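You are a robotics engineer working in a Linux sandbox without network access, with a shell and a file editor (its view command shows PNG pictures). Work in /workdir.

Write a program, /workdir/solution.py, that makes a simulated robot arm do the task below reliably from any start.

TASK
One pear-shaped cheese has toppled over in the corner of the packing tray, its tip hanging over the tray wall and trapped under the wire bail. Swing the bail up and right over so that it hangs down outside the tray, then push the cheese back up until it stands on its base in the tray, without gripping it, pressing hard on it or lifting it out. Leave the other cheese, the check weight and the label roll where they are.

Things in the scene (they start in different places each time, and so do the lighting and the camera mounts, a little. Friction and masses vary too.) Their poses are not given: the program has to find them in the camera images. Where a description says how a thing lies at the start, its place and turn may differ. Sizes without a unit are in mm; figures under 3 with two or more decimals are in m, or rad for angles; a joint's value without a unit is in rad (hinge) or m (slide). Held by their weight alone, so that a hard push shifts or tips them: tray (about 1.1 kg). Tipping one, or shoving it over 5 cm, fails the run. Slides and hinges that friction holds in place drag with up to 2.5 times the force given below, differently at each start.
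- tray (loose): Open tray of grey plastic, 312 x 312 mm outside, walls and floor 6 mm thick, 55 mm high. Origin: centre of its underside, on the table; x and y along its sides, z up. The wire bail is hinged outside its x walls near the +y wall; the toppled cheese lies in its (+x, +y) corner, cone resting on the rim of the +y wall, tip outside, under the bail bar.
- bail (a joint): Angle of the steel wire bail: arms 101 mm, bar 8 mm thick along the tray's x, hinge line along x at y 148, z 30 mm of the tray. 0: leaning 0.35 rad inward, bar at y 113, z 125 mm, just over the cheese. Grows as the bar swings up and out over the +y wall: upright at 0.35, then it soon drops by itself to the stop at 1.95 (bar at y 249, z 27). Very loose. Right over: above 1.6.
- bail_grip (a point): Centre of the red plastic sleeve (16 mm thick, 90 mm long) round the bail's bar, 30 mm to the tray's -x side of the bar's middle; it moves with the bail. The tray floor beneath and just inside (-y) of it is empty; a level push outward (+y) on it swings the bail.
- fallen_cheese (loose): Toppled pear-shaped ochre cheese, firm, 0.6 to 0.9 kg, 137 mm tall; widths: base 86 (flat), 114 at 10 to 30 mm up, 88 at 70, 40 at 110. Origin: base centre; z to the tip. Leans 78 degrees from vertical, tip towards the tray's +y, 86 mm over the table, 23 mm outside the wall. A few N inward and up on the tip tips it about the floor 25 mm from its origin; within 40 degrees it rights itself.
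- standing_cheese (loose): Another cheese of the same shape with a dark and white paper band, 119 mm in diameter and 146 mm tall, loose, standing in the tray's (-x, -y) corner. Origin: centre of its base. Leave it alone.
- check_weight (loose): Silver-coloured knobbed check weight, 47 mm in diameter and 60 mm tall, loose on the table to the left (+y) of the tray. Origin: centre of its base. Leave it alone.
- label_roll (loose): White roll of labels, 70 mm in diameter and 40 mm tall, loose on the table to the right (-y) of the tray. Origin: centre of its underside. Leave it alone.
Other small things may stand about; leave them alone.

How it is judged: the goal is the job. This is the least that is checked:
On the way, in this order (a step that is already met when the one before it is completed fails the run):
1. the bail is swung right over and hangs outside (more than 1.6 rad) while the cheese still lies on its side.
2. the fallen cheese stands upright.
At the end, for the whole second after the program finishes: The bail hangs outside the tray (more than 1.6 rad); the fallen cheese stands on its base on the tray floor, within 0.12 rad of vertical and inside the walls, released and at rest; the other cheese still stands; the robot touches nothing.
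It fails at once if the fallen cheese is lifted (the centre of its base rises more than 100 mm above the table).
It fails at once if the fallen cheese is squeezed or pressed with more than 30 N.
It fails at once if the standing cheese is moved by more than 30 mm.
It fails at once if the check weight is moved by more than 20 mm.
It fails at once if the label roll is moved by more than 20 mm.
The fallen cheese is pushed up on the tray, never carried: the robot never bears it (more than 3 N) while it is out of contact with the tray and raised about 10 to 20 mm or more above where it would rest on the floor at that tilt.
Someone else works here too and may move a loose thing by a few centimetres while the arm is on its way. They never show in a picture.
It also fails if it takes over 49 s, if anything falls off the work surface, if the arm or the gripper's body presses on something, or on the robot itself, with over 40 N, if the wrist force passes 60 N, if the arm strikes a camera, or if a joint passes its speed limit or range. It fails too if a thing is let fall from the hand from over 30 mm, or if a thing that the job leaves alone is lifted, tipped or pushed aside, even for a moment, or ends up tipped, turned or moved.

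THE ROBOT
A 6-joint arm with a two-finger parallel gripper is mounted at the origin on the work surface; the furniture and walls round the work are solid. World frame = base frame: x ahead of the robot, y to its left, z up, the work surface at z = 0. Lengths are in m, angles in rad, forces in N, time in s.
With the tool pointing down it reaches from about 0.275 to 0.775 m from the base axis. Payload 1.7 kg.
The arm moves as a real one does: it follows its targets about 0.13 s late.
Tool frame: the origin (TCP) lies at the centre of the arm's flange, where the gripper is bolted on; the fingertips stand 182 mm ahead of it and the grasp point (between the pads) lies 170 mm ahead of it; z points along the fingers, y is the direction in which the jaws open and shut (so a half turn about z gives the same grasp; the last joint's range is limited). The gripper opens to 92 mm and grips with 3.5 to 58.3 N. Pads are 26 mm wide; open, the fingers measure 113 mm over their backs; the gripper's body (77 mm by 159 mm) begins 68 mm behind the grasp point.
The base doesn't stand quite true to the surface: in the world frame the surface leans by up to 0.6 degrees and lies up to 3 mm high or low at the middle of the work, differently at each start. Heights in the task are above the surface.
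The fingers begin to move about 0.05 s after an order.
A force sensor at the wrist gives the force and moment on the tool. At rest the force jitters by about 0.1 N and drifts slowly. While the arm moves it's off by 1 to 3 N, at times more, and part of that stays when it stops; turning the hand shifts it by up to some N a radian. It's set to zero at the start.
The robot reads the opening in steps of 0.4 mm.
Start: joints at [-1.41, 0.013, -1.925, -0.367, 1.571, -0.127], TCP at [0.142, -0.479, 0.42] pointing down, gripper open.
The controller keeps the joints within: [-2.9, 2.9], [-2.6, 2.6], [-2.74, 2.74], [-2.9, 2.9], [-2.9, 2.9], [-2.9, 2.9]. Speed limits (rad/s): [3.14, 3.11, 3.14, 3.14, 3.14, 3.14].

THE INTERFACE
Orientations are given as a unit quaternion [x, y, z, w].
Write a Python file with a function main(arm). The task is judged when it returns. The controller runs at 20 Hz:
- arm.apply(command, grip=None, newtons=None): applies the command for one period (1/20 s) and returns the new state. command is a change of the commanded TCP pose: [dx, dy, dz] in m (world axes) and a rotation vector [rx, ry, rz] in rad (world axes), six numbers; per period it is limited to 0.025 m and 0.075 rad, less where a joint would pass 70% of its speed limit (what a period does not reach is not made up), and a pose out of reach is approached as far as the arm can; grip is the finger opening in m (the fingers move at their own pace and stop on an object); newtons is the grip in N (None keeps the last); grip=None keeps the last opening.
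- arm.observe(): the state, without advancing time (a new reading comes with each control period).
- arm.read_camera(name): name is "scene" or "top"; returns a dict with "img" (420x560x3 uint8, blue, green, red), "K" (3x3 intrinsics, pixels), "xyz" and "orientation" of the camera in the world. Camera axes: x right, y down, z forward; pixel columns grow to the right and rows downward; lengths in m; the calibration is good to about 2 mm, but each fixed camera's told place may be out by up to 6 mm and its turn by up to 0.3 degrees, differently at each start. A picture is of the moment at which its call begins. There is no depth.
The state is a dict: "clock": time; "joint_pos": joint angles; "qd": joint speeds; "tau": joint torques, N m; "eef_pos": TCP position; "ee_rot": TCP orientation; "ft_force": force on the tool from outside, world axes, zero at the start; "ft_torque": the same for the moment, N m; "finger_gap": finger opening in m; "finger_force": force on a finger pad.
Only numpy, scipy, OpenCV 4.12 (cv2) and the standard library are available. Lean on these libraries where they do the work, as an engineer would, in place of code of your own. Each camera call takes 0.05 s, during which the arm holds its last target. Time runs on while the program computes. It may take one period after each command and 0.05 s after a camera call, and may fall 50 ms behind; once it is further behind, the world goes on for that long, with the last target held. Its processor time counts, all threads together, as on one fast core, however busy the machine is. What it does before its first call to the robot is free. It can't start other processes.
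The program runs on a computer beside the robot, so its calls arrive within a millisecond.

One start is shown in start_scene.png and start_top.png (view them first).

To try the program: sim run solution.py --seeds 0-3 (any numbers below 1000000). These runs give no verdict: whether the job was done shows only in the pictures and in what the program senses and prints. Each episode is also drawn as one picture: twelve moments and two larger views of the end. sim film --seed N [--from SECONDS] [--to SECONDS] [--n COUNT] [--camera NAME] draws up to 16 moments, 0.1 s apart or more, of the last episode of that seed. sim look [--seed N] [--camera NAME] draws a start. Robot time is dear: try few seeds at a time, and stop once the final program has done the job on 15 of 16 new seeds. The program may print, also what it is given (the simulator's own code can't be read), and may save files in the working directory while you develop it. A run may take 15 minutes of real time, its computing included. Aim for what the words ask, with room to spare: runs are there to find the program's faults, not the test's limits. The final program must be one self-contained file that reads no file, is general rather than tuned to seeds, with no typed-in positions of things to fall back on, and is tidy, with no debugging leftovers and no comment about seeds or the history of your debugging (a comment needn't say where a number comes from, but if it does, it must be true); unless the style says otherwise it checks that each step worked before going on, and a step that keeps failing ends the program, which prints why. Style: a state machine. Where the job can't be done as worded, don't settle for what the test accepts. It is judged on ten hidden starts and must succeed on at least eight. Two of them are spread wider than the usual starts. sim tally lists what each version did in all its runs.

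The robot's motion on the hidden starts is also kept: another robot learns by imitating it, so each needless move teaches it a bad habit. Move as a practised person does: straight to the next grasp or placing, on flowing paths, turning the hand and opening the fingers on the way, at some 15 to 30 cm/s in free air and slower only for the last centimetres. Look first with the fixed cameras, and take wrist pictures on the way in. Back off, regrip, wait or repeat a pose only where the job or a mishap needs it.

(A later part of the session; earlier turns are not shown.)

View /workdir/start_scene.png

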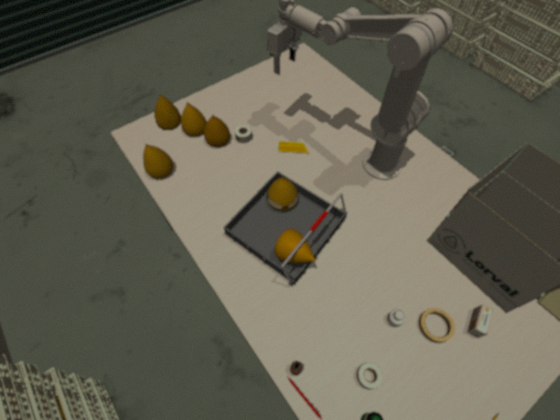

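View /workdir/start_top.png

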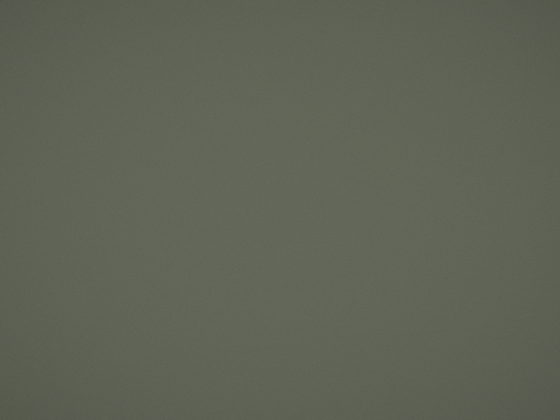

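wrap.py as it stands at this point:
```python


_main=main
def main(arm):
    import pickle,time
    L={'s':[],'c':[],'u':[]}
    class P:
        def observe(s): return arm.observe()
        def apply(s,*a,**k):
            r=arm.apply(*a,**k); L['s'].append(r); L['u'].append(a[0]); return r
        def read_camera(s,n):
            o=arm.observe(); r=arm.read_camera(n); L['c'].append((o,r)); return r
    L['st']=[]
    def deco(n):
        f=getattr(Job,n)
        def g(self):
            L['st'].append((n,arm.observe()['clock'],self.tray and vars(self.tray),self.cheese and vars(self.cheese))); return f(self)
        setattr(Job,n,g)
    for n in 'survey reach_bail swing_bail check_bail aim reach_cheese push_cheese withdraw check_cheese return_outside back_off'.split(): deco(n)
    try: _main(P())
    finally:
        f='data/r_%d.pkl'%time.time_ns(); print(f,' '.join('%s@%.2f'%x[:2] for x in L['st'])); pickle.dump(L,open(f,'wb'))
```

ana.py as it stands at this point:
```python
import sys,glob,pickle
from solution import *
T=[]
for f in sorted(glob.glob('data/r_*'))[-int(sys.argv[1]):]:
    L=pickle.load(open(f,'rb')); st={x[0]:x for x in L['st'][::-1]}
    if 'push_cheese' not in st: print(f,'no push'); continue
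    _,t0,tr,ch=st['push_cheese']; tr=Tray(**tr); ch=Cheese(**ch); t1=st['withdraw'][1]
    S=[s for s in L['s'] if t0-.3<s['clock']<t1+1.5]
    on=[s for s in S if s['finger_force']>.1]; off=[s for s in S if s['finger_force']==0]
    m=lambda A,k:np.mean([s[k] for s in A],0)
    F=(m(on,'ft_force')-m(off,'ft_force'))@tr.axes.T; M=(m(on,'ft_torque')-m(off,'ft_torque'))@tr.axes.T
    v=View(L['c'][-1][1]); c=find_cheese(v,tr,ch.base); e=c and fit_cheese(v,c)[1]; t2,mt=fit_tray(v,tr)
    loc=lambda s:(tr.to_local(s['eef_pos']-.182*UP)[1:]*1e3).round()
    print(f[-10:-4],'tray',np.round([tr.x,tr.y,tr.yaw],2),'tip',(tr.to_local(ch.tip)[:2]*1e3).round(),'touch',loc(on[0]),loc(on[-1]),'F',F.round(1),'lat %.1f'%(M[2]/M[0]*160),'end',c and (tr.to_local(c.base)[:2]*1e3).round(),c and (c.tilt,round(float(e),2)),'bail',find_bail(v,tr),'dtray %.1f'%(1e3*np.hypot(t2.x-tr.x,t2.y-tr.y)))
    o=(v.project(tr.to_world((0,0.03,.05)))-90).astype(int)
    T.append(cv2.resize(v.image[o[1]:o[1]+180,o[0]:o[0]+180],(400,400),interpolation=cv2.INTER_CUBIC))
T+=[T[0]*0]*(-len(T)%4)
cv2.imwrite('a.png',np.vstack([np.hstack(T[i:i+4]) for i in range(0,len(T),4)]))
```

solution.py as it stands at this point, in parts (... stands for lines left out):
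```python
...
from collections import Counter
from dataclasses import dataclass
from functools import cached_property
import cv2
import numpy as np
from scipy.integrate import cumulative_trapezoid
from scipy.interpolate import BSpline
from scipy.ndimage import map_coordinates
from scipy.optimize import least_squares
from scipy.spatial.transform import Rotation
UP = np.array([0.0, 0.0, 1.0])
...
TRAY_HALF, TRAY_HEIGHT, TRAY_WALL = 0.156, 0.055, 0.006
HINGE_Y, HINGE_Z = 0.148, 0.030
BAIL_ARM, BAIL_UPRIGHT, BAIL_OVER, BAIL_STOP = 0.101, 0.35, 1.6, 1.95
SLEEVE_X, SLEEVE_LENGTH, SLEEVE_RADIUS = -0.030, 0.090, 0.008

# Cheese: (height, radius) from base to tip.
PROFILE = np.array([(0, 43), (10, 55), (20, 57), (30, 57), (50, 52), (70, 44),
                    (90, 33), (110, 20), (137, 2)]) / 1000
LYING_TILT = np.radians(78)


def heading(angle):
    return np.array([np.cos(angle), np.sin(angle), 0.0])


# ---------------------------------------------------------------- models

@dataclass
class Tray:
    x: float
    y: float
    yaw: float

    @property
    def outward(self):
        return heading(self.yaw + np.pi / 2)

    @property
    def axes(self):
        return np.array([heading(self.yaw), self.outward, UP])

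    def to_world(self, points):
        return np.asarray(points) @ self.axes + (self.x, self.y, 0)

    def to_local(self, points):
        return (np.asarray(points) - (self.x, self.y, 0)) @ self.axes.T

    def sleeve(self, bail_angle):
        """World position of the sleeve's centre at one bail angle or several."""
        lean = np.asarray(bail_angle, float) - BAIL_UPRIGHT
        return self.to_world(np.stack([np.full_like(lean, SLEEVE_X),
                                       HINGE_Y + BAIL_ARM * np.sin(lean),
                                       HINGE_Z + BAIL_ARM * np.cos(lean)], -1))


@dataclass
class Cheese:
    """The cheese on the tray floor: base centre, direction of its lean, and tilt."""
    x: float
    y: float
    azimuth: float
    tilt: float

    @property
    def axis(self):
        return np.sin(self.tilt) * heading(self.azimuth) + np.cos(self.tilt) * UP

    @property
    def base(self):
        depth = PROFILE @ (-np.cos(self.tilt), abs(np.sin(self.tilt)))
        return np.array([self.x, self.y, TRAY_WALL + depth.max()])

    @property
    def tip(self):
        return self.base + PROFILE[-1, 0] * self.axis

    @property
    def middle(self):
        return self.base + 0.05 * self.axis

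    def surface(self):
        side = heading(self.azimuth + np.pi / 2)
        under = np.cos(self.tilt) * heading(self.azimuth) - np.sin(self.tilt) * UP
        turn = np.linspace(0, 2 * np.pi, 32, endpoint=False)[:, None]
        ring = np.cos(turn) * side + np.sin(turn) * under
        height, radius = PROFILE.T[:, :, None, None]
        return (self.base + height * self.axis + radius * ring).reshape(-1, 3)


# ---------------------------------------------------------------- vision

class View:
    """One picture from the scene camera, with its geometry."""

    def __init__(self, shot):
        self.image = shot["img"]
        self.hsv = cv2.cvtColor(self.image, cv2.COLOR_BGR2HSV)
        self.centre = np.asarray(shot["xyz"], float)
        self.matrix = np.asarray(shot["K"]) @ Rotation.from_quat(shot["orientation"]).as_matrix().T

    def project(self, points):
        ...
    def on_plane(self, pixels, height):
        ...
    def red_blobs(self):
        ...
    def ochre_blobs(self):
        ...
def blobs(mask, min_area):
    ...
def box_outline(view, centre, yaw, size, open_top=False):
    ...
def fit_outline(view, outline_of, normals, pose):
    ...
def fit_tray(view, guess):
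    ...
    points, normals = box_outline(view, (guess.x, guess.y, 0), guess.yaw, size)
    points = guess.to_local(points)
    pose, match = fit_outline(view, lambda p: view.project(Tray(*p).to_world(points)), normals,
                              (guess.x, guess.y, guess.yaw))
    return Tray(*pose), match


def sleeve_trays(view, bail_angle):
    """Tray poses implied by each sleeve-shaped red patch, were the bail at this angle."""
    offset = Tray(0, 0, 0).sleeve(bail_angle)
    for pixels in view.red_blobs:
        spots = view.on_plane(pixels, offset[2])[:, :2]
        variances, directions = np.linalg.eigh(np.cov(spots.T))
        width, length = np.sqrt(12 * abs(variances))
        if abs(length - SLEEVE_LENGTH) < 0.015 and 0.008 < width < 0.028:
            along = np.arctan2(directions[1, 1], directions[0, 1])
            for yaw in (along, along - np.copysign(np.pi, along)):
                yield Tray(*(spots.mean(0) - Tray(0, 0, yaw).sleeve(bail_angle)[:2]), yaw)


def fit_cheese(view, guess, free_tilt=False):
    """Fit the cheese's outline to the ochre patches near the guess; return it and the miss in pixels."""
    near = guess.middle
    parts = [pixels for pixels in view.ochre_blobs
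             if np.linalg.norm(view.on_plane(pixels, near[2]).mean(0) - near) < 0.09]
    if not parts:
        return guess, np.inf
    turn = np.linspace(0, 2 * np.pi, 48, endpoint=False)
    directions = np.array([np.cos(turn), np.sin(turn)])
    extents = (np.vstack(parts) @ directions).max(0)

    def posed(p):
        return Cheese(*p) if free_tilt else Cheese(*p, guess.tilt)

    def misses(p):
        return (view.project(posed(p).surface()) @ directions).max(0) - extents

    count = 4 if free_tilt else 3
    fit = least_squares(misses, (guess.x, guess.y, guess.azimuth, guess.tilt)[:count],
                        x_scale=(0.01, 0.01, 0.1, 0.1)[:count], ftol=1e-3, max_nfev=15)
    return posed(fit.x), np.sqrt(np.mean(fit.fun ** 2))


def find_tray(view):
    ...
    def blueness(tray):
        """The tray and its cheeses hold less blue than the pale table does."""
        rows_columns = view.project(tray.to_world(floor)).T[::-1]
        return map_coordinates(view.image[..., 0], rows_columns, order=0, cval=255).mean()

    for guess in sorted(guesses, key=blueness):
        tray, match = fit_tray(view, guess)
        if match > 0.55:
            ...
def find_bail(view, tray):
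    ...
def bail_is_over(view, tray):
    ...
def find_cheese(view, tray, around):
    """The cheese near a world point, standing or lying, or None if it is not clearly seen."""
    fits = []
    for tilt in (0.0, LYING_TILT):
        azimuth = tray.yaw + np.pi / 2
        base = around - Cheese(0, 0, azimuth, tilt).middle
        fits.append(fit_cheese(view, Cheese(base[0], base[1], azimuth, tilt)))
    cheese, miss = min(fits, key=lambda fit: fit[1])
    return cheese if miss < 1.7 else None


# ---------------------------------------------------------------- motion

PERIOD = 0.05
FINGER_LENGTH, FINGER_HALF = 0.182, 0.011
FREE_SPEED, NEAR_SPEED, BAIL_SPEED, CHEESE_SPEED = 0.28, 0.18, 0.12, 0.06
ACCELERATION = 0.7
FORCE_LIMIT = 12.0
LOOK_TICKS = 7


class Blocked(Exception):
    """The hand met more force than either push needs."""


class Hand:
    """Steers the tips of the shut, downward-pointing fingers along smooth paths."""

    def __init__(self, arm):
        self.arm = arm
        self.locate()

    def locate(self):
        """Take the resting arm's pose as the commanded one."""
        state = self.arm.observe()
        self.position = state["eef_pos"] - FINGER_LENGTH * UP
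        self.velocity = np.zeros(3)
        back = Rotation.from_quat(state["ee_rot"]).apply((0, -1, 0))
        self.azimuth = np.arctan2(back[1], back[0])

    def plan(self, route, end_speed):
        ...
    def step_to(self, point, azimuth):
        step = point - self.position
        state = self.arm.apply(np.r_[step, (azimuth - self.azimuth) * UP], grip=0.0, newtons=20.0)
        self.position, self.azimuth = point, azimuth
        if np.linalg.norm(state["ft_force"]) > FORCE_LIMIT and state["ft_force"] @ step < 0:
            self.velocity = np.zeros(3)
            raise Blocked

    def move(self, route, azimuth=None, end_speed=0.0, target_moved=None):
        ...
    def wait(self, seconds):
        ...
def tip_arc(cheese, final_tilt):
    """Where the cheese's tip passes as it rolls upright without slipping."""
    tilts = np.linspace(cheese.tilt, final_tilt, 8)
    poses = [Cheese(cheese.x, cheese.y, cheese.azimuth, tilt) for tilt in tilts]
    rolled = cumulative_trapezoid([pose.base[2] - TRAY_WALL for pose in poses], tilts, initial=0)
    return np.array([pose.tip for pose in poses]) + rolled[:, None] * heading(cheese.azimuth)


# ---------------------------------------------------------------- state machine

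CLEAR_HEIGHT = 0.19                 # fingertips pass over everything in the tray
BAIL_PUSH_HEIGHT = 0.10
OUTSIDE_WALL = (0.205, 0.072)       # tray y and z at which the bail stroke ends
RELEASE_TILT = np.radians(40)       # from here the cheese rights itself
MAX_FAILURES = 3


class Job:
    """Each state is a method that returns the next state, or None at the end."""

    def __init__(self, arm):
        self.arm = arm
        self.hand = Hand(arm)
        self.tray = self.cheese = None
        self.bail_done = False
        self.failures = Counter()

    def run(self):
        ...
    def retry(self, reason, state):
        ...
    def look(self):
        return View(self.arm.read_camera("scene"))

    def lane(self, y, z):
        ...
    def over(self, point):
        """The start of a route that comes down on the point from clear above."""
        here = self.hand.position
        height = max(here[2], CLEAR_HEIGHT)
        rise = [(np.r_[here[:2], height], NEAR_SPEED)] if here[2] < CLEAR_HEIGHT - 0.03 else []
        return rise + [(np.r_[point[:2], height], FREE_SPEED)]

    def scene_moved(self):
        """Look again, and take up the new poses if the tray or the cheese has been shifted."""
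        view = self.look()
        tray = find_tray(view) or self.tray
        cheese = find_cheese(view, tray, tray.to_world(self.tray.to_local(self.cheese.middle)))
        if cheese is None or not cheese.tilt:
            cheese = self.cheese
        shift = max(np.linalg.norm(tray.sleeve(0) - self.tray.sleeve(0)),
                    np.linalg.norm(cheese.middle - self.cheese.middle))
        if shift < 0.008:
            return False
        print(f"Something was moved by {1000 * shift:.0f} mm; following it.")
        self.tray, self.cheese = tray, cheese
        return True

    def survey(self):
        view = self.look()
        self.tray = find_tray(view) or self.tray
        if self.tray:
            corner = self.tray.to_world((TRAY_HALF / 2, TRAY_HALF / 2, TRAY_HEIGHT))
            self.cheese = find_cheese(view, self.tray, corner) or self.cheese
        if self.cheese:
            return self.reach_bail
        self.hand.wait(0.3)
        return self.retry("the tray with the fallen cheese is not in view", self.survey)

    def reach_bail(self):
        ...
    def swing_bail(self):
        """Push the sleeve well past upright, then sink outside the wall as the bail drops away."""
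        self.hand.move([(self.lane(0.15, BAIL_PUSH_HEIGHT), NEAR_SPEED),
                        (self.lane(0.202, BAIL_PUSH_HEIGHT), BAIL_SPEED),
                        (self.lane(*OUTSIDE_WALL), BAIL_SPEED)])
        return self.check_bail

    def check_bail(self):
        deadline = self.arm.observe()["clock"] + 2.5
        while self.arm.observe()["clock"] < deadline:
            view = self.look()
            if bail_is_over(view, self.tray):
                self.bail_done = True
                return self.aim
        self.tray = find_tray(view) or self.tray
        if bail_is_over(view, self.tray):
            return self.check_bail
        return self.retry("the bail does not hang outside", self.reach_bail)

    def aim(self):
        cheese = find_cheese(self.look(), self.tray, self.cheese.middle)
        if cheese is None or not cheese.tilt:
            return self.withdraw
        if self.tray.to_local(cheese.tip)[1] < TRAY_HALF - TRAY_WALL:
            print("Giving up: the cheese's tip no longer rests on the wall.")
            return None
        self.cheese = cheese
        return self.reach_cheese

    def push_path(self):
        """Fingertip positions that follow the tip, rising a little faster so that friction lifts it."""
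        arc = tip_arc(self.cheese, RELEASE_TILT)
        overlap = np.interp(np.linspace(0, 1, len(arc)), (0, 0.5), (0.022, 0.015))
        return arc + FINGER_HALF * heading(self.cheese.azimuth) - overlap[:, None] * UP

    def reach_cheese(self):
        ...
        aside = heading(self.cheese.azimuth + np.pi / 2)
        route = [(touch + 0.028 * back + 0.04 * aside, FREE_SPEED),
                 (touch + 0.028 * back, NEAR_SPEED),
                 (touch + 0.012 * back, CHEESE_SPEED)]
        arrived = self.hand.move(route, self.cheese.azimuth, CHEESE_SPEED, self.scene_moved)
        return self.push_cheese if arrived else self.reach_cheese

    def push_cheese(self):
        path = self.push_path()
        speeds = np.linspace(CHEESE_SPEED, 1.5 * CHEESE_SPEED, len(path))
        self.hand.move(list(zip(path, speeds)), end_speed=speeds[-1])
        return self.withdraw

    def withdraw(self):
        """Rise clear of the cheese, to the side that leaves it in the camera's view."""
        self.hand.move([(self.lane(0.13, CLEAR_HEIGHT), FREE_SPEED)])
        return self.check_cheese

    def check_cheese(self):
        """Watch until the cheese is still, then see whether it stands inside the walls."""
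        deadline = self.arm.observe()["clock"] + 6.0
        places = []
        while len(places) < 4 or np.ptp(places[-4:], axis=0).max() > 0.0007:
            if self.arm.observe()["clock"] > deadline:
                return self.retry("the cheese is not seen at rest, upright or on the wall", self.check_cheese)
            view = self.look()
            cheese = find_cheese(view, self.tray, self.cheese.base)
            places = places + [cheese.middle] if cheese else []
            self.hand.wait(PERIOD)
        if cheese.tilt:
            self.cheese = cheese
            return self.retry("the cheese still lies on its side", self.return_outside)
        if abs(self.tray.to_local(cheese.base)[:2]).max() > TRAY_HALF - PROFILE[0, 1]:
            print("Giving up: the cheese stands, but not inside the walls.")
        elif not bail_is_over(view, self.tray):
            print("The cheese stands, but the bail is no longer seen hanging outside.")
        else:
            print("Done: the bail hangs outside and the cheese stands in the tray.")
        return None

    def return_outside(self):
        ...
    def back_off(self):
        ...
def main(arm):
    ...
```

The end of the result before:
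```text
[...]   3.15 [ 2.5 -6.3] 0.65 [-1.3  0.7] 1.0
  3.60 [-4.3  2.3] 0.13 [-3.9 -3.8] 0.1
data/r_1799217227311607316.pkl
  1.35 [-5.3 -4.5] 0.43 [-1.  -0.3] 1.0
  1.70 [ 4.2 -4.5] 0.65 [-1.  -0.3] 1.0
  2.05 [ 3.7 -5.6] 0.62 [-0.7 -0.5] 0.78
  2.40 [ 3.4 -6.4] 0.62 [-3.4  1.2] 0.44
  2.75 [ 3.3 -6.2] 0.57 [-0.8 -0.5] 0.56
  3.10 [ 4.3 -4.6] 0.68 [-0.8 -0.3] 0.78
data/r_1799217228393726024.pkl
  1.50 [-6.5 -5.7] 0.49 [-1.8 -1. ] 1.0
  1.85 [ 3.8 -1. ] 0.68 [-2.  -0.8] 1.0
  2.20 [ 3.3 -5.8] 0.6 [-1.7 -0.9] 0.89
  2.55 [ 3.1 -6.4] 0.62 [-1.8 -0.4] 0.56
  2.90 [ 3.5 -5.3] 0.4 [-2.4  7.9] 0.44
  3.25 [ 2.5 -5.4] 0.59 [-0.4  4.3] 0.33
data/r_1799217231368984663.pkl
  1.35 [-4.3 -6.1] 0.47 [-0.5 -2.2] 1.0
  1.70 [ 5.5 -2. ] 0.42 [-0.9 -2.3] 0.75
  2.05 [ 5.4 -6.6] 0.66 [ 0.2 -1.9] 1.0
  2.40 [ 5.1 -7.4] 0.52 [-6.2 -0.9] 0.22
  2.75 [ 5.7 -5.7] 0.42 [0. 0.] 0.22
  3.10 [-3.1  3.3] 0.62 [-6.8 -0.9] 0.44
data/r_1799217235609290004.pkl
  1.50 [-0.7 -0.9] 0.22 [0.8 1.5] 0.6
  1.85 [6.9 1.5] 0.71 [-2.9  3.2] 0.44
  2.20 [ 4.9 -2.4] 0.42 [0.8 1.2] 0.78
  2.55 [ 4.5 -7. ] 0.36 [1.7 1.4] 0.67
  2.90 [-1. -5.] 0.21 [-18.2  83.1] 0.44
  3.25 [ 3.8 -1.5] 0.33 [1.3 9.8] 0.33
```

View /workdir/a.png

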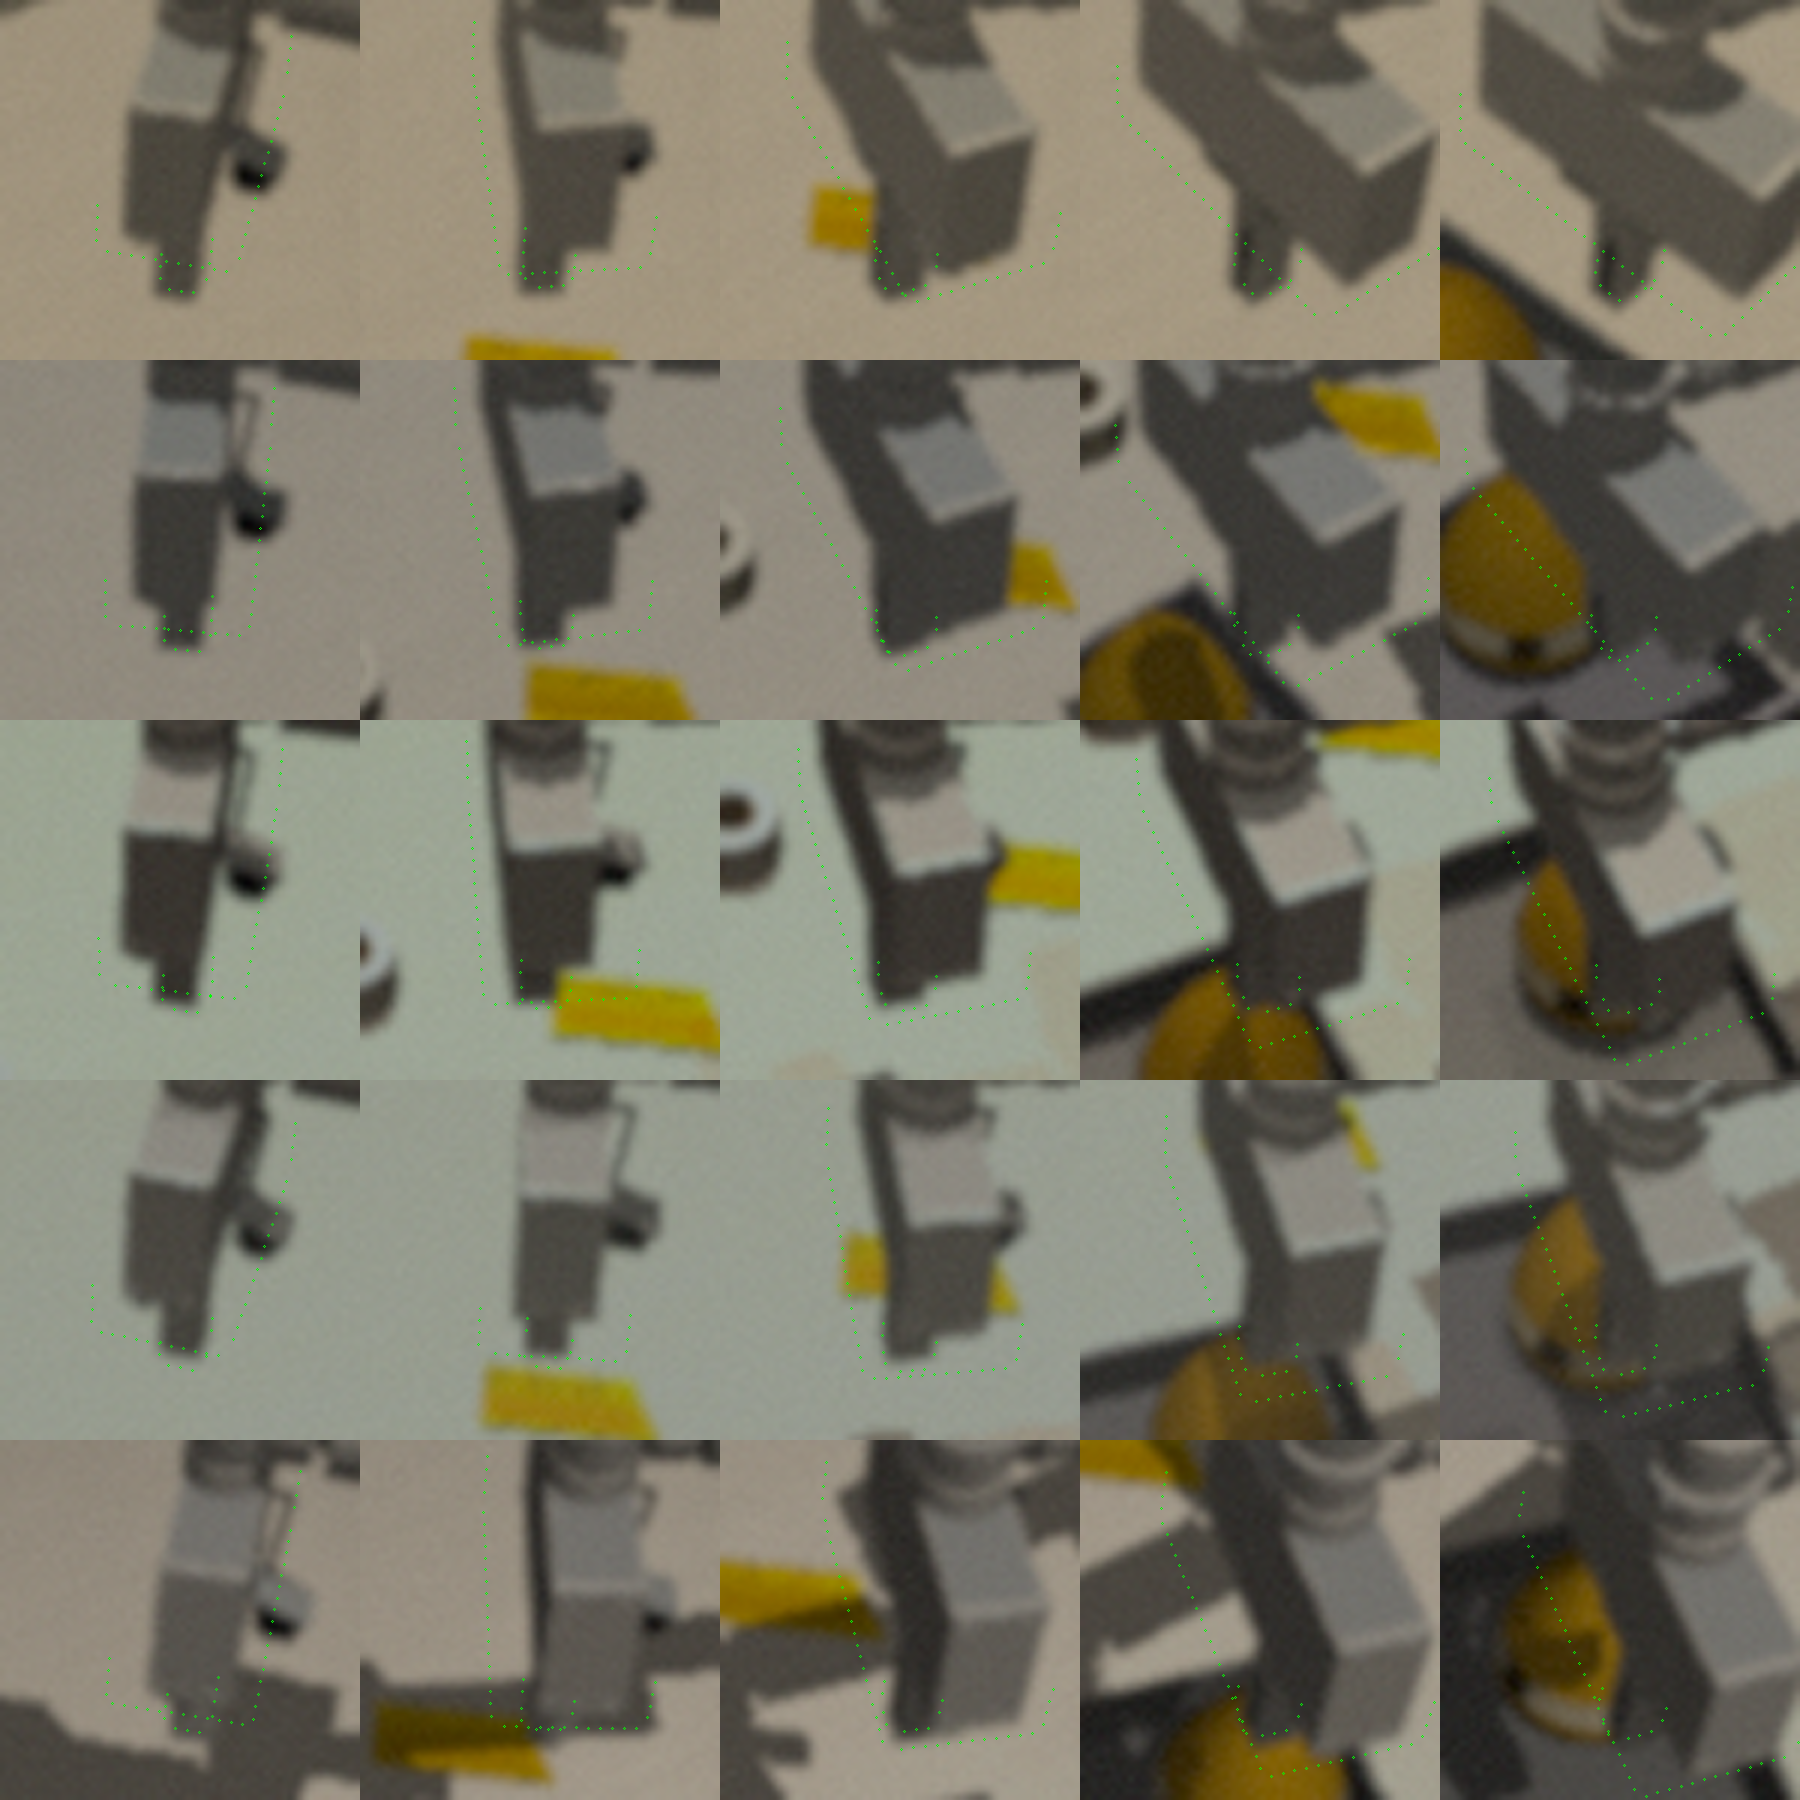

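```bash
cd /workdir; python3 - <<'E'
s=open('solution.py').read()
def rep(a,b):
    global s
    assert s.count(a)==1,a
    s=s.replace(a,b)
def between(a,b,new):
    global s
    i=s.index(a); j=s.index(b,i); s=s[:i]+new+s[j:]
rep("FINGER_LENGTH, FINGER_HALF = 0.182, 0.011\n","")
rep("LYING_TILT = np.radians(78)\n","""LYING_TILT = np.radians(78)

# Shut fingers: flange to tip, width, half their thickness, and how far up them they push.
FINGER_LENGTH, FINGER_WIDTH, FINGER_HALF, FINGER_CONTACT = 0.182, 0.026, 0.0105, 0.021
""")
rep("(10, 55)","(10, 54)")
rep("(np.vstack(parts) @ directions).max(0)","(np.vstack(parts) @ directions).max(0) + 0.4      # pixel centres to patch edge")
rep('''with its geometry."""

    def __init__(self, shot):''','''with its geometry corrected by an offset in pixels."""

    def __init__(self, shot, offset=(0.0, 0.0)):''')
rep('''        self.matrix = np.asarray(shot["K"]) @''','''        intrinsics = np.array(shot["K"], float)
        intrinsics[:2, 2] += offset
        self.matrix = intrinsics @''')
rep("def sleeve_trays(",'''def finger_offset(view, state):
    """How many pixels from their known place the shut fingertips appear, or None if unclear."""
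    if state["finger_gap"] > 0.002:
        return None
    across, _, along = Rotation.from_quat(state["ee_rot"]).as_matrix().T
    points, normals = box_outline(view, state["eef_pos"] + FINGER_LENGTH * along,
                                  np.arctan2(across[1], across[0]),
                                  (FINGER_WIDTH, 2 * FINGER_HALF, 0.03), open_top=True)
    outline = view.project(points)
    offset, match = fit_outline(view, lambda shift: outline + shift, normals, np.zeros(2))
    return offset if match >= 0.6 and np.linalg.norm(offset) < 4.5 else None


def sleeve_trays(''')
rep("FORCE_LIMIT = 12.0\n","FORCE_LIMIT = 12.0\nINNER_REACH, OUTER_REACH, MAX_LEAN = 0.34, 0.755, 0.35\n")
rep('''class Hand:
''','''def flange_pose(fingertip, azimuth):
    """The hand points down, and leans only where the flange would otherwise be out of reach."""
    lean = np.clip((np.hypot(*fingertip[:2]) - OUTER_REACH) / FINGER_LENGTH, 0, MAX_LEAN)
    about = heading(np.arctan2(fingertip[1], fingertip[0]) - np.pi / 2)
    rotation = Rotation.from_rotvec(lean * about) * Rotation.from_euler("xz", (np.pi, azimuth - np.pi / 2))
    return fingertip + FINGER_CONTACT * UP - (FINGER_LENGTH - FINGER_CONTACT) * rotation.apply(UP), rotation


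class Hand:
''')
rep('''        self.position = state["eef_pos"] - FINGER_LENGTH * UP
        self.velocity = np.zeros(3)
        back = Rotation.from_quat(state["ee_rot"]).apply((0, -1, 0))
        self.azimuth = np.arctan2(back[1], back[0])
''','''        self.flange, self.rotation = state["eef_pos"], Rotation.from_quat(state["ee_rot"])
        _, jaws, along = self.rotation.as_matrix().T
        self.position = self.flange + (FINGER_LENGTH - FINGER_CONTACT) * along - FINGER_CONTACT * UP
        self.azimuth = np.arctan2(-jaws[1], -jaws[0])
        self.velocity = np.zeros(3)
''')
rep('''        state = self.arm.apply(np.r_[step, (azimuth - self.azimuth) * UP], grip=0.0, newtons=20.0)
        self.position, self.azimuth = point, azimuth
''','''        flange, rotation = flange_pose(point, azimuth)
        command = np.r_[flange - self.flange, (rotation * self.rotation.inv()).as_rotvec()]
        state = self.arm.apply(command, grip=0.0, newtons=20.0)
        self.position, self.azimuth, self.flange, self.rotation = point, azimuth, flange, rotation
''')
rep("final_tilt, 8)","final_tilt, 10)")
rep("RELEASE_TILT = np.radians(40)       # from here the cheese rights itself","FINAL_TILT = np.radians(36)         # by here the cheese must have righted itself")
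rep("        self.bail_done = False\n","        self.bail_done = False\n        self.offset, self.offset_samples = np.zeros(2), []\n")
rep('View(self.arm.read_camera("scene"))','View(self.arm.read_camera("scene"), self.offset)')
between("        rise = [(np.r_","    def survey(",'''        route = []
        if here[2] < CLEAR_HEIGHT - 0.03:
            route.append((np.r_[here[:2], height], NEAR_SPEED))
        halfway = (here[:2] + point[:2]) / 2
        if np.hypot(*halfway) < INNER_REACH:
            route.append((np.r_[halfway * (INNER_REACH + 0.02) / np.hypot(*halfway), height], FREE_SPEED))
        return route + [(np.r_[point[:2], height], FREE_SPEED)]

    def scene_moved(self):
        """Look again, and take up the new poses if the tray or the cheese has been shifted."""
        state = self.arm.observe()
        view = self.look()
        if self.hand.position[2] > CLEAR_HEIGHT:
            offset = finger_offset(view, state)
            if offset is not None:
                self.offset_samples.append(self.offset + offset)
        tray = find_tray(view) or self.tray
        cheese = find_cheese(view, tray, tray.to_world(self.tray.to_local(self.cheese.middle)))
        if cheese is None or cheese.standing:
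            cheese = self.cheese
        shift = max(np.linalg.norm(tray.sleeve(0) - self.tray.sleeve(0)),
                    np.linalg.norm(cheese.middle - self.cheese.middle))
        if shift < 0.008:
            return False
        print(f"The target has shifted by {1000 * shift:.0f} mm; following it.")
        self.tray, self.cheese = tray, cheese
        return True

    def update_tray(self, view):
        tray, match = fit_tray(view, self.tray)
        self.tray = tray if match > TRAY_MATCH else find_tray(view) or self.tray

''')
rep("match > 0.55:","match > TRAY_MATCH:")
rep("- vision\n\nclass","- vision\n\nTRAY_MATCH = 0.55       # least share of the outline that must lie on edges\nCHEESE_MISS = 1.7       # greatest outline error, in pixels\n\n\nclass")
rep("miss < 1.7 else","miss < CHEESE_MISS else")
rep('''    @property
    def axis(self):''','''    @property
    def standing(self):
        return self.tilt == 0

    @property
    def axis(self):''')
rep("        if cheese is None or not cheese.tilt:\n            return self.withdraw","        if cheese is None or cheese.standing:\n            return self.withdraw")
rep("        if cheese.tilt:\n","        if not cheese.standing:\n")
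between("    def check_bail(","    def aim(",'''    def check_bail(self):
        # The fingertips, seen on the way in, reveal the error in the camera's told pose.
        if len(self.offset_samples) >= 2:
            self.offset = np.median(self.offset_samples, axis=0)
        deadline = self.arm.observe()["clock"] + 2.5
        while self.arm.observe()["clock"] < deadline:
            view = self.look()
            self.update_tray(view)
            if bail_is_over(view, self.tray):
                self.bail_done = True
                return self.aim
        return self.retry("the bail does not hang outside", self.reach_bail)

''')
rep("(0, 0.5), (0.022, 0.015))","(0, 0.45), (FINGER_CONTACT, FINGER_CONTACT - 0.006))")
between("    def push_cheese(","    def withdraw(",'''    def push_cheese(self):
        """Tip the cheese past its balance; the end of the arc is only for one that still leans on the finger."""
        route = [(point, CHEESE_SPEED) for point in self.push_path()]
        self.hand.move(route[:-3], end_speed=CHEESE_SPEED)
        if self.arm.observe()["finger_force"] > 0.02 or self.failures:
            self.hand.move(route[-3:], end_speed=CHEESE_SPEED)
        return self.withdraw

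''')
rep('''"""Tip the cheese past its balance; the end of the arc is only for one that still leans on the finger."""''','''"""Tip the cheese past its balance; go further if it still leans on the finger, or after a mishap."""''')
rep("        if not cheese.standing:\n","        self.update_tray(view)\n        if not cheese.standing:\n")
open('solution.py','w').write(s)
w=open('wrap.py').read().replace("vars(self.cheese)))","vars(self.cheese),self.offset,np.array(self.offset_samples)))")
open('wrap.py','w').write(w)
a=open('ana.py').read().replace("_,t0,tr,ch=","_,t0,tr,ch,of,sm=").replace("View(L['c'][-1][1])","View(L['c'][-1][1],of)").replace("'bail',","'off',of.round(1),len(sm),'bail',")
open('ana.py','w').write(a)
E
cat solution.py wrap.py > dev.py; sim run dev.py --seeds 6-11 | grep -v drawn; python3 ana.py 6
```

View /workdir/a.png

```text
seed 6: stopped at 4.45 s: the program stopped with an error, or used up its computing time (4.45 s)
  peaks (forces smoothed over 0.04 s; joint_speed as a share of its limit): {'wrist_N': 1.87, 'joint_speed': 0.24}
  printed:
    Traceback (most recent call last):
      File "/workdir/dev.py", line 616, in main
        try: _main(P())
             ~~~~~^^^^^
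      File "/workdir/dev.py", line 596, in main
        Job(arm).run()
        ~~~~~~~~~~~~^^
      File "/workdir/dev.py", line 426, in run
        state = state()
      File "/workdir/dev.py", line 613, in g
        L['st'].append((n,arm.observe()['clock'],self.tray and vars(self.tray),self.cheese and vars(self.cheese),self.offset,np.array(self.offset_samples))); return f(self)
                                                                                                                                                                     ~^^^^^^
      File "/workdir/dev.py", line 536, in reach_cheese
        touch, back = self.push_path()[0], heading(self.cheese.azimuth)
                      ~~~~~~~~~~~~~~^^
      File "/workdir/dev.py", line 531, in push_path
        arc = tip_arc(self.cheese, RELEASE_TILT)
                                   ^^^^^^^^^^^^
    NameError: name 'RELEASE_TILT' is not defined
    data/r_1799217490133802970.pkl survey@0.00 reach_bail@0.05 swing_bail@3.30 check_bail@4.25 aim@4.40 reach_cheese@4.45
seed 7: stopped at 4.85 s: the program stopped with an error, or used up its computing time (4.85 s)
  peaks (forces smoothed over 0.04 s; joint_speed as a share of its limit): {'wrist_N': 2.26, 'joint_speed': 0.29}
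  printed:
    Traceback (most recent call last):
      File "/workdir/dev.py", line 616, in main
        try: _main(P())
             ~~~~~^^^^^
      File "/workdir/dev.py", line 596, in main
        Job(arm).run()
        ~~~~~~~~~~~~^^
      File "/workdir/dev.py", line 426, in run
        state = state()
      File "/workdir/dev.py", line 613, in g
        L['st'].append((n,arm.observe()['clock'],self.tray and vars(self.tray),self.cheese and vars(self.cheese),self.offset,np.array(self.offset_samples))); return f(self)
                                                                                                                                                                     ~^^^^^^
      File "/workdir/dev.py", line 536, in reach_cheese
        touch, back = self.push_path()[0], heading(self.cheese.azimuth)
                      ~~~~~~~~~~~~~~^^
      File "/workdir/dev.py", line 531, in push_path
        arc = tip_arc(self.cheese, RELEASE_TILT)
                                   ^^^^^^^^^^^^
    NameError: name 'RELEASE_TILT' is not defined
    data/r_1799217493891661308.pkl survey@0.00 reach_bail@0.05 swing_bail@3.65 check_bail@4.60 aim@4.80 reach_cheese@4.85
seed 8: stopped at 4.60 s: the program stopped with an error, or used up its computing time (4.6 s)
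  peaks (forces smoothed over 0.04 s; joint_speed as a share of its limit): {'wrist_N': 1.45, 'joint_speed': 0.29}
  printed:
    Traceback (most recent call last):
      File "/workdir/dev.py", line 616, in main
        try: _main(P())
             ~~~~~^^^^^
      File "/workdir/dev.py", line 596, in main
        Job(arm).run()
        ~~~~~~~~~~~~^^
      File "/workdir/dev.py", line 426, in run
        state = state()
      File "/workdir/dev.py", line 613, in g
        L['st'].append((n,arm.observe()['clock'],self.tray and vars(self.tray),self.cheese and vars(self.cheese),self.offset,np.array(self.offset_samples))); return f(self)
                                                                                                                                                                     ~^^^^^^
      File "/workdir/dev.py", line 536, in reach_cheese
        touch, back = self.push_path()[0], heading(self.cheese.azimuth)
                      ~~~~~~~~~~~~~~^^
      File "/workdir/dev.py", line 531, in push_path
        arc = tip_arc(self.cheese, RELEASE_TILT)
                                   ^^^^^^^^^^^^
    NameError: name 'RELEASE_TILT' is not defined
    data/r_1799217507599043215.pkl survey@0.00 reach_bail@0.05 swing_bail@3.35 check_bail@4.30 aim@4.55 reach_cheese@4.60
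seed 9: stopped at 4.75 s: the program stopped with an error, or used up its computing time (4.75 s)
  peaks (forces smoothed over 0.04 s; joint_speed as a share of its limit): {'wrist_N': 2.69, 'joint_speed': 0.25}
  printed:
    Traceback (most recent call last):
      File "/workdir/dev.py", line 616, in main
        try: _main(P())
             ~~~~~^^^^^
      File "/workdir/dev.py", line 596, in main
        Job(arm).run()
        ~~~~~~~~~~~~^^
      File "/workdir/dev.py", line 426, in run
        state = state()
      File "/workdir/dev.py", line 613, in g
        L['st'].append((n,arm.observe()['clock'],self.tray and vars(self.tray),self.cheese and vars(self.cheese),self.offset,np.array(self.offset_samples))); return f(self)
                                                                                                                                                                     ~^^^^^^
      File "/workdir/dev.py", line 536, in reach_cheese
        touch, back = self.push_path()[0], heading(self.cheese.azimuth)
                      ~~~~~~~~~~~~~~^^
      File "/workdir/dev.py", line 531, in push_path
        arc = tip_arc(self.cheese, RELEASE_TILT)
                                   ^^^^^^^^^^^^
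    NameError: name 'RELEASE_TILT' is not defined
    data/r_1799217507860235875.pkl survey@0.00 reach_bail@0.05 swing_bail@3.60 check_bail@4.55 aim@4.70 reach_cheese@4.75
seed 10: stopped at 4.00 s: the program stopped with an error, or used up its computing time (4.0 s)
  peaks (forces smoothed over 0.04 s; joint_speed as a share of its limit): {'wrist_N': 2.22, 'joint_speed': 0.25}
  printed:
    Traceback (most recent call last):
      File "/workdir/dev.py", line 616, in main
        try: _main(P())
             ~~~~~^^^^^
      File "/workdir/dev.py", line 596, in main
        Job(arm).run()
        ~~~~~~~~~~~~^^
      File "/workdir/dev.py", line 426, in run
        state = state()
      File "/workdir/dev.py", line 613, in g
        L['st'].append((n,arm.observe()['clock'],self.tray and vars(self.tray),self.cheese and vars(self.cheese),self.offset,np.array(self.offset_samples))); return f(self)
                                                                                                                                                                     ~^^^^^^
      File "/workdir/dev.py", line 536, in reach_cheese
        touch, back = self.push_path()[0], heading(self.cheese.azimuth)
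                      ~~~~~~~~~~~~~~^^
      File "/workdir/dev.py", line 531, in push_path
        arc = tip_arc(self.cheese, RELEASE_TILT)
                                   ^^^^^^^^^^^^
    NameError: name 'RELEASE_TILT' is not defined
    data/r_1799217503788700197.pkl survey@0.00 reach_bail@0.05 swing_bail@2.90 check_bail@3.85 aim@3.95 reach_cheese@4.00
seed 11: stopped at 4.35 s: the program stopped with an error, or used up its computing time (4.35 s)
  peaks (forces smoothed over 0.04 s; joint_speed as a share of its limit): {'wrist_N': 1.85, 'joint_speed': 0.24}
  printed:
    Traceback (most recent call last):
      File "/workdir/dev.py", line 616, in main
        try: _main(P())
             ~~~~~^^^^^
      File "/workdir/dev.py", line 596, in main
        Job(arm).run()
        ~~~~~~~~~~~~^^
      File "/workdir/dev.py", line 426, in run
        state = state()
      File "/workdir/dev.py", line 613, in g
        L['st'].append((n,arm.observe()['clock'],self.tray and vars(self.tray),self.cheese and vars(self.cheese),self.offset,np.array(self.offset_samples))); return f(self)
                                                                                                                                                                     ~^^^^^^
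      File "/workdir/dev.py", line 536, in reach_cheese
        touch, back = self.push_path()[0], heading(self.cheese.azimuth)
                      ~~~~~~~~~~~~~~^^
      File "/workdir/dev.py", line 531, in push_path
        arc = tip_arc(self.cheese, RELEASE_TILT)
                                   ^^^^^^^^^^^^
    NameError: name 'RELEASE_TILT' is not defined
    data/r_1799217516425388388.pkl survey@0.00 reach_bail@0.05 swing_bail@3.05 check_bail@4.00 aim@4.30 reach_cheese@4.35
6 run
data/r_1799217490133802970.pkl no push
data/r_1799217493891661308.pkl no push
data/r_1799217503788700197.pkl no push
data/r_1799217507599043215.pkl no push
data/r_1799217507860235875.pkl no push
data/r_1799217516425388388.pkl no push
Traceback (most recent call last):
  File "/workdir/ana.py", line 17, in <module>
    T+=[T[0]*0]*(-len(T)%4)
        ~^^^
IndexError: list index out of range
```

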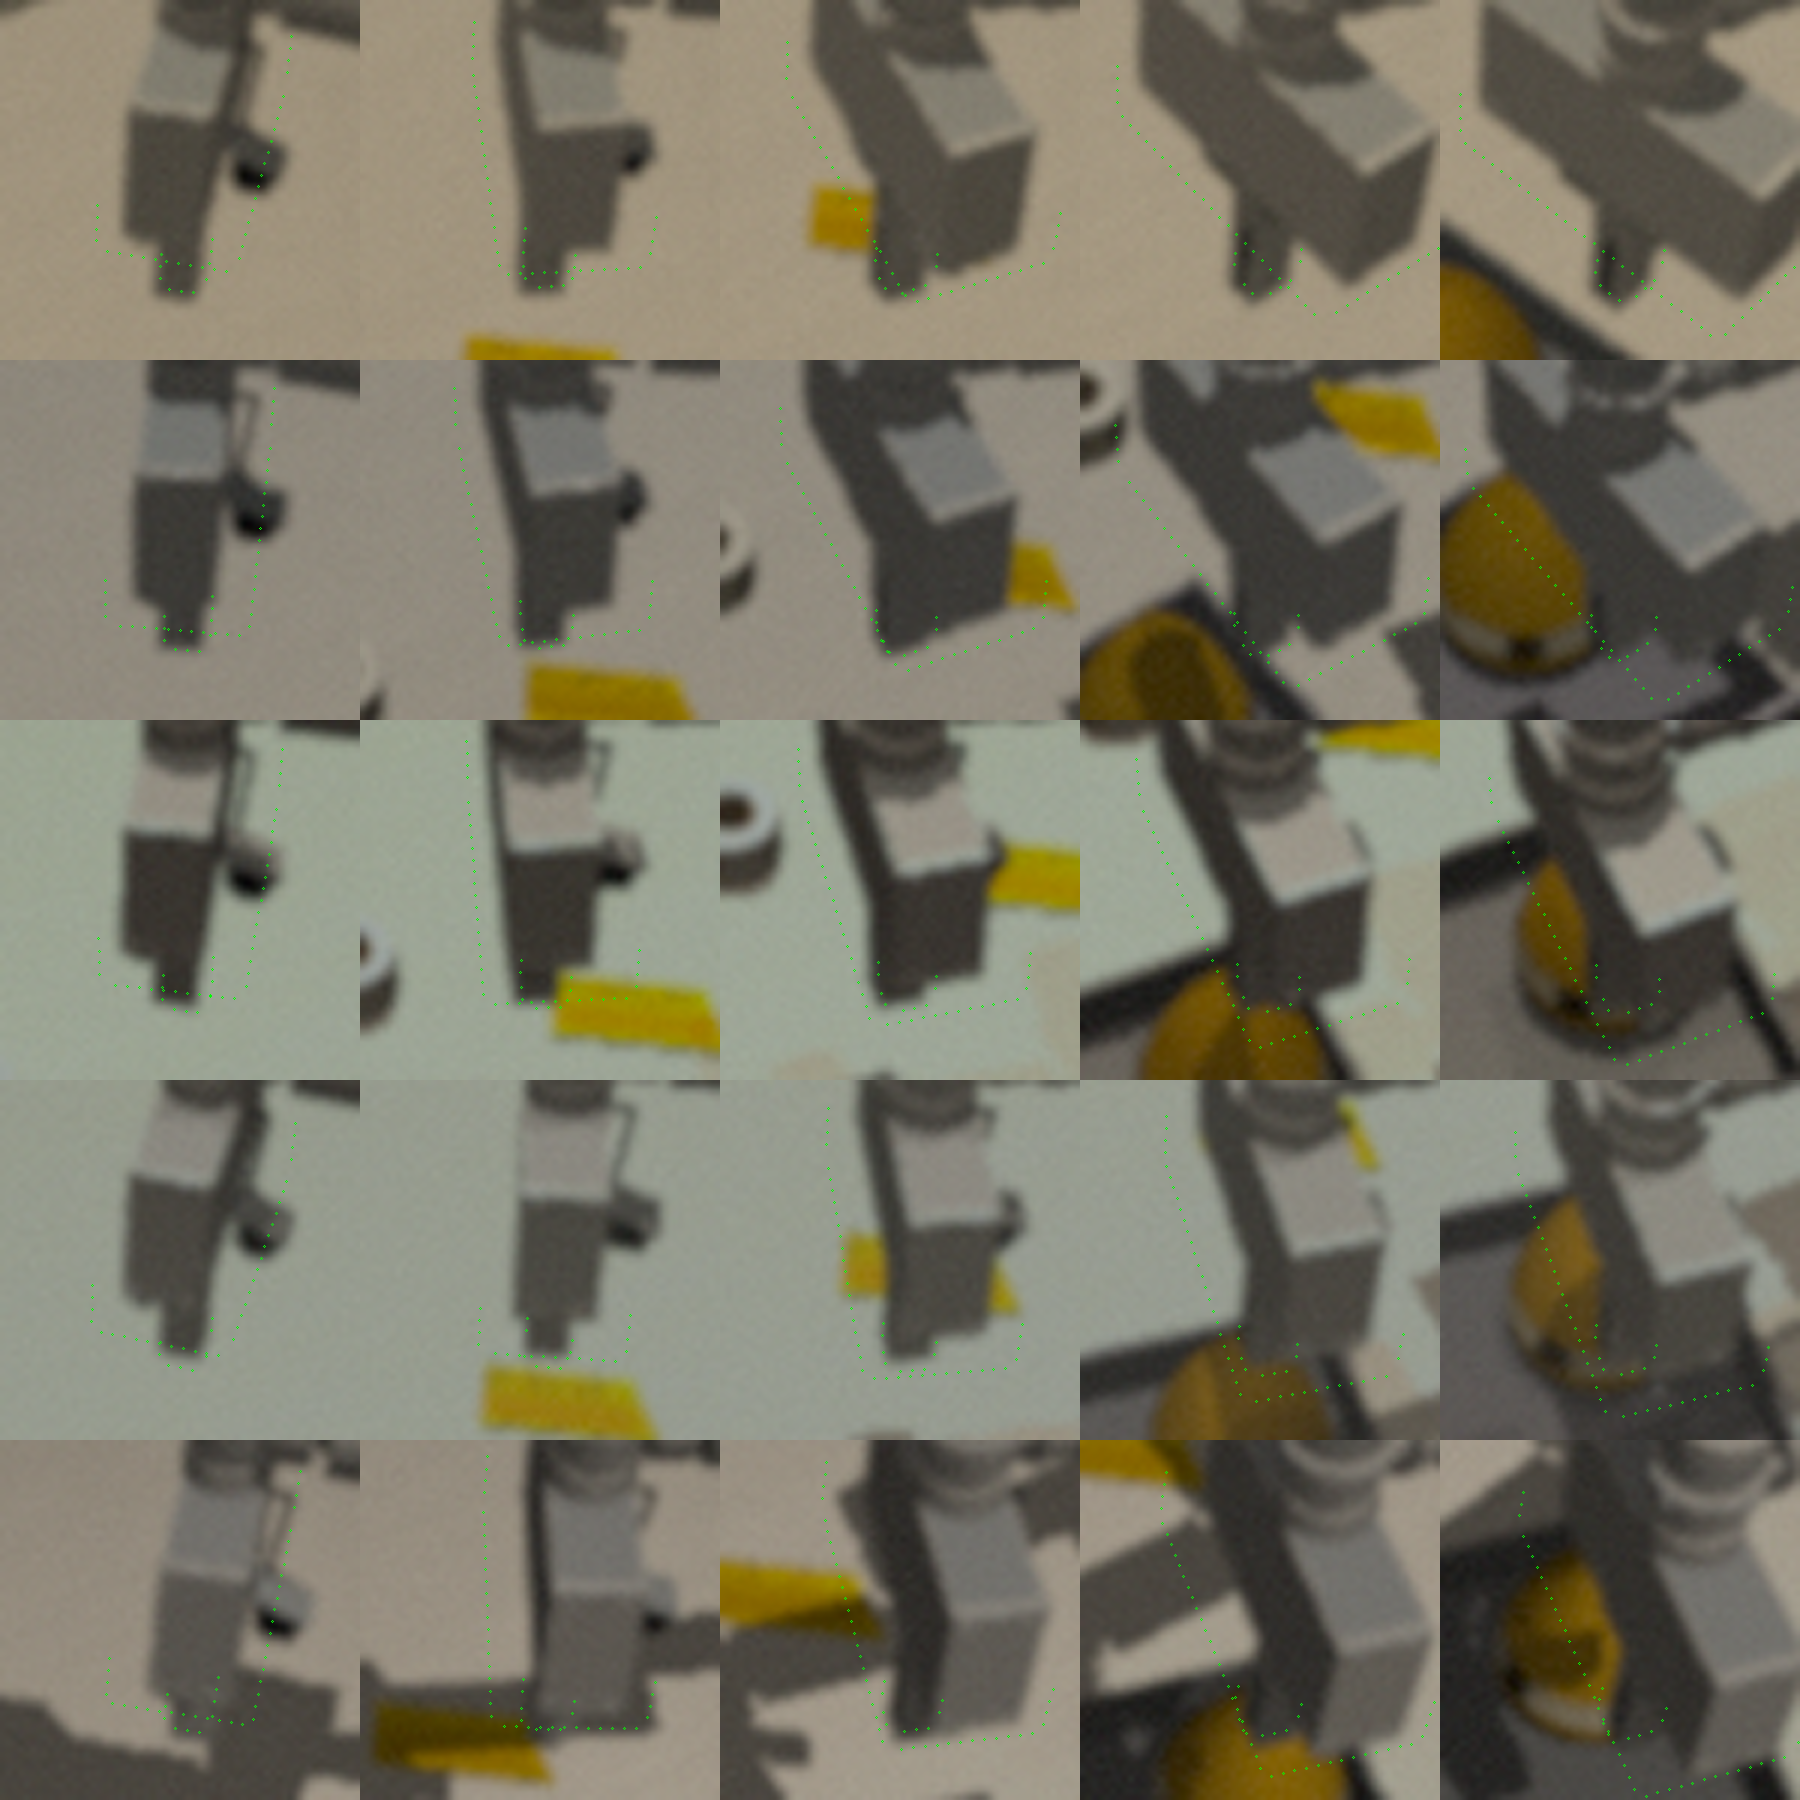

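```bash
cd /workdir; sed -i 's/RELEASE_TILT/FINAL_TILT/' solution.py
cat > lint.py <<'E'
import dis,builtins,solution,sys
def walk(c):
    for i in dis.get_instructions(c):
        if i.opname=='LOAD_GLOBAL' and not hasattr(solution,i.argval) and not hasattr(builtins,i.argval): sys.exit('undefined '+i.argval)
    for k in c.co_consts:
        if hasattr(k,'co_code'): walk(k)
walk(compile(open('solution.py').read(),'s','exec'))
E
python3 lint.py && cat solution.py wrap.py > dev.py && sim run dev.py --seeds 8-11 | grep -v drawn; python3 ana.py 4
```

View /workdir/a.png

```text
seed 8: ran (9.4 s)
  peaks (forces smoothed over 0.04 s; joint_speed as a share of its limit): {'wrist_N': 1.45, 'joint_speed': 0.31}
  printed:
    Done: the bail hangs outside and the cheese stands in the tray.
    data/r_1799217607296653187.pkl survey@0.00 reach_bail@0.05 swing_bail@3.35 check_bail@4.30 aim@4.55 reach_cheese@4.60 push_cheese@5.45 withdraw@6.80 check_cheese@7.70
seed 9: ran (9.5 s)
  peaks (forces smoothed over 0.04 s; joint_speed as a share of its limit): {'wrist_N': 2.69, 'joint_speed': 0.39}
  printed:
    Done: the bail hangs outside and the cheese stands in the tray.
    data/r_1799217608001133015.pkl survey@0.00 reach_bail@0.05 swing_bail@3.60 check_bail@4.55 aim@4.70 reach_cheese@4.75 push_cheese@5.60 withdraw@6.95 check_cheese@7.80
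seed 10: ran (8.75 s)
  peaks (forces smoothed over 0.04 s; joint_speed as a share of its limit): {'wrist_N': 2.22, 'joint_speed': 0.29}
  printed:
    Done: the bail hangs outside and the cheese stands in the tray.
    data/r_1799217602240195436.pkl survey@0.00 reach_bail@0.05 swing_bail@2.90 check_bail@3.85 aim@3.95 reach_cheese@4.00 push_cheese@4.85 withdraw@6.20 check_cheese@7.05
seed 11: ran (9.05 s)
  peaks (forces smoothed over 0.04 s; joint_speed as a share of its limit): {'wrist_N': 2.06, 'joint_speed': 0.31}
  printed:
    Done: the bail hangs outside and the cheese stands in the tray.
    data/r_1799217605585479932.pkl survey@0.00 reach_bail@0.05 swing_bail@3.05 check_bail@4.00 aim@4.30 reach_cheese@4.35 push_cheese@5.15 withdraw@6.50 check_cheese@7.35
4 run
195436 tray [ 0.49 -0.11 -0.25] tip [ 73. 170.] touch [181.  65.] [162.  90.] F [-0.2  0.8 -0.6] lat -7.7 end [ 67. -19.] (0.0, 0.59) off [0.9 0.5] 5 bail 1.8499999999999999 dtray 0.4
479932 tray [ 0.5  -0.09 -0.33] tip [ 65. 176.] touch [194.  63.] [172.  86.] F [-0.1  0.5 -0.3] lat -1.5 end [ 60. -15.] (0.0, 0.48) off [0. 0.] 1 bail 1.95 dtray 0.6
653187 tray [0.47 0.09 0.16] tip [ 82. 173.] touch [184.  65.] [167.  88.] F [-0.   0.5 -0.2] lat -3.9 end [ 79. -14.] (0.0, 0.78) off [-1.6 -0.3] 6 bail 1.8 dtray 1.1
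133015 tray [0.62 0.05 0.15] tip [ 78. 174.] touch [181.  69.] [163.  92.] F [-0.1  0.7 -0.6] lat -2.5 end [75. -9.] (0.0, 0.59) off [ 1.2 -0.1] 6 bail 1.8499999999999999 dtray 3.1
```

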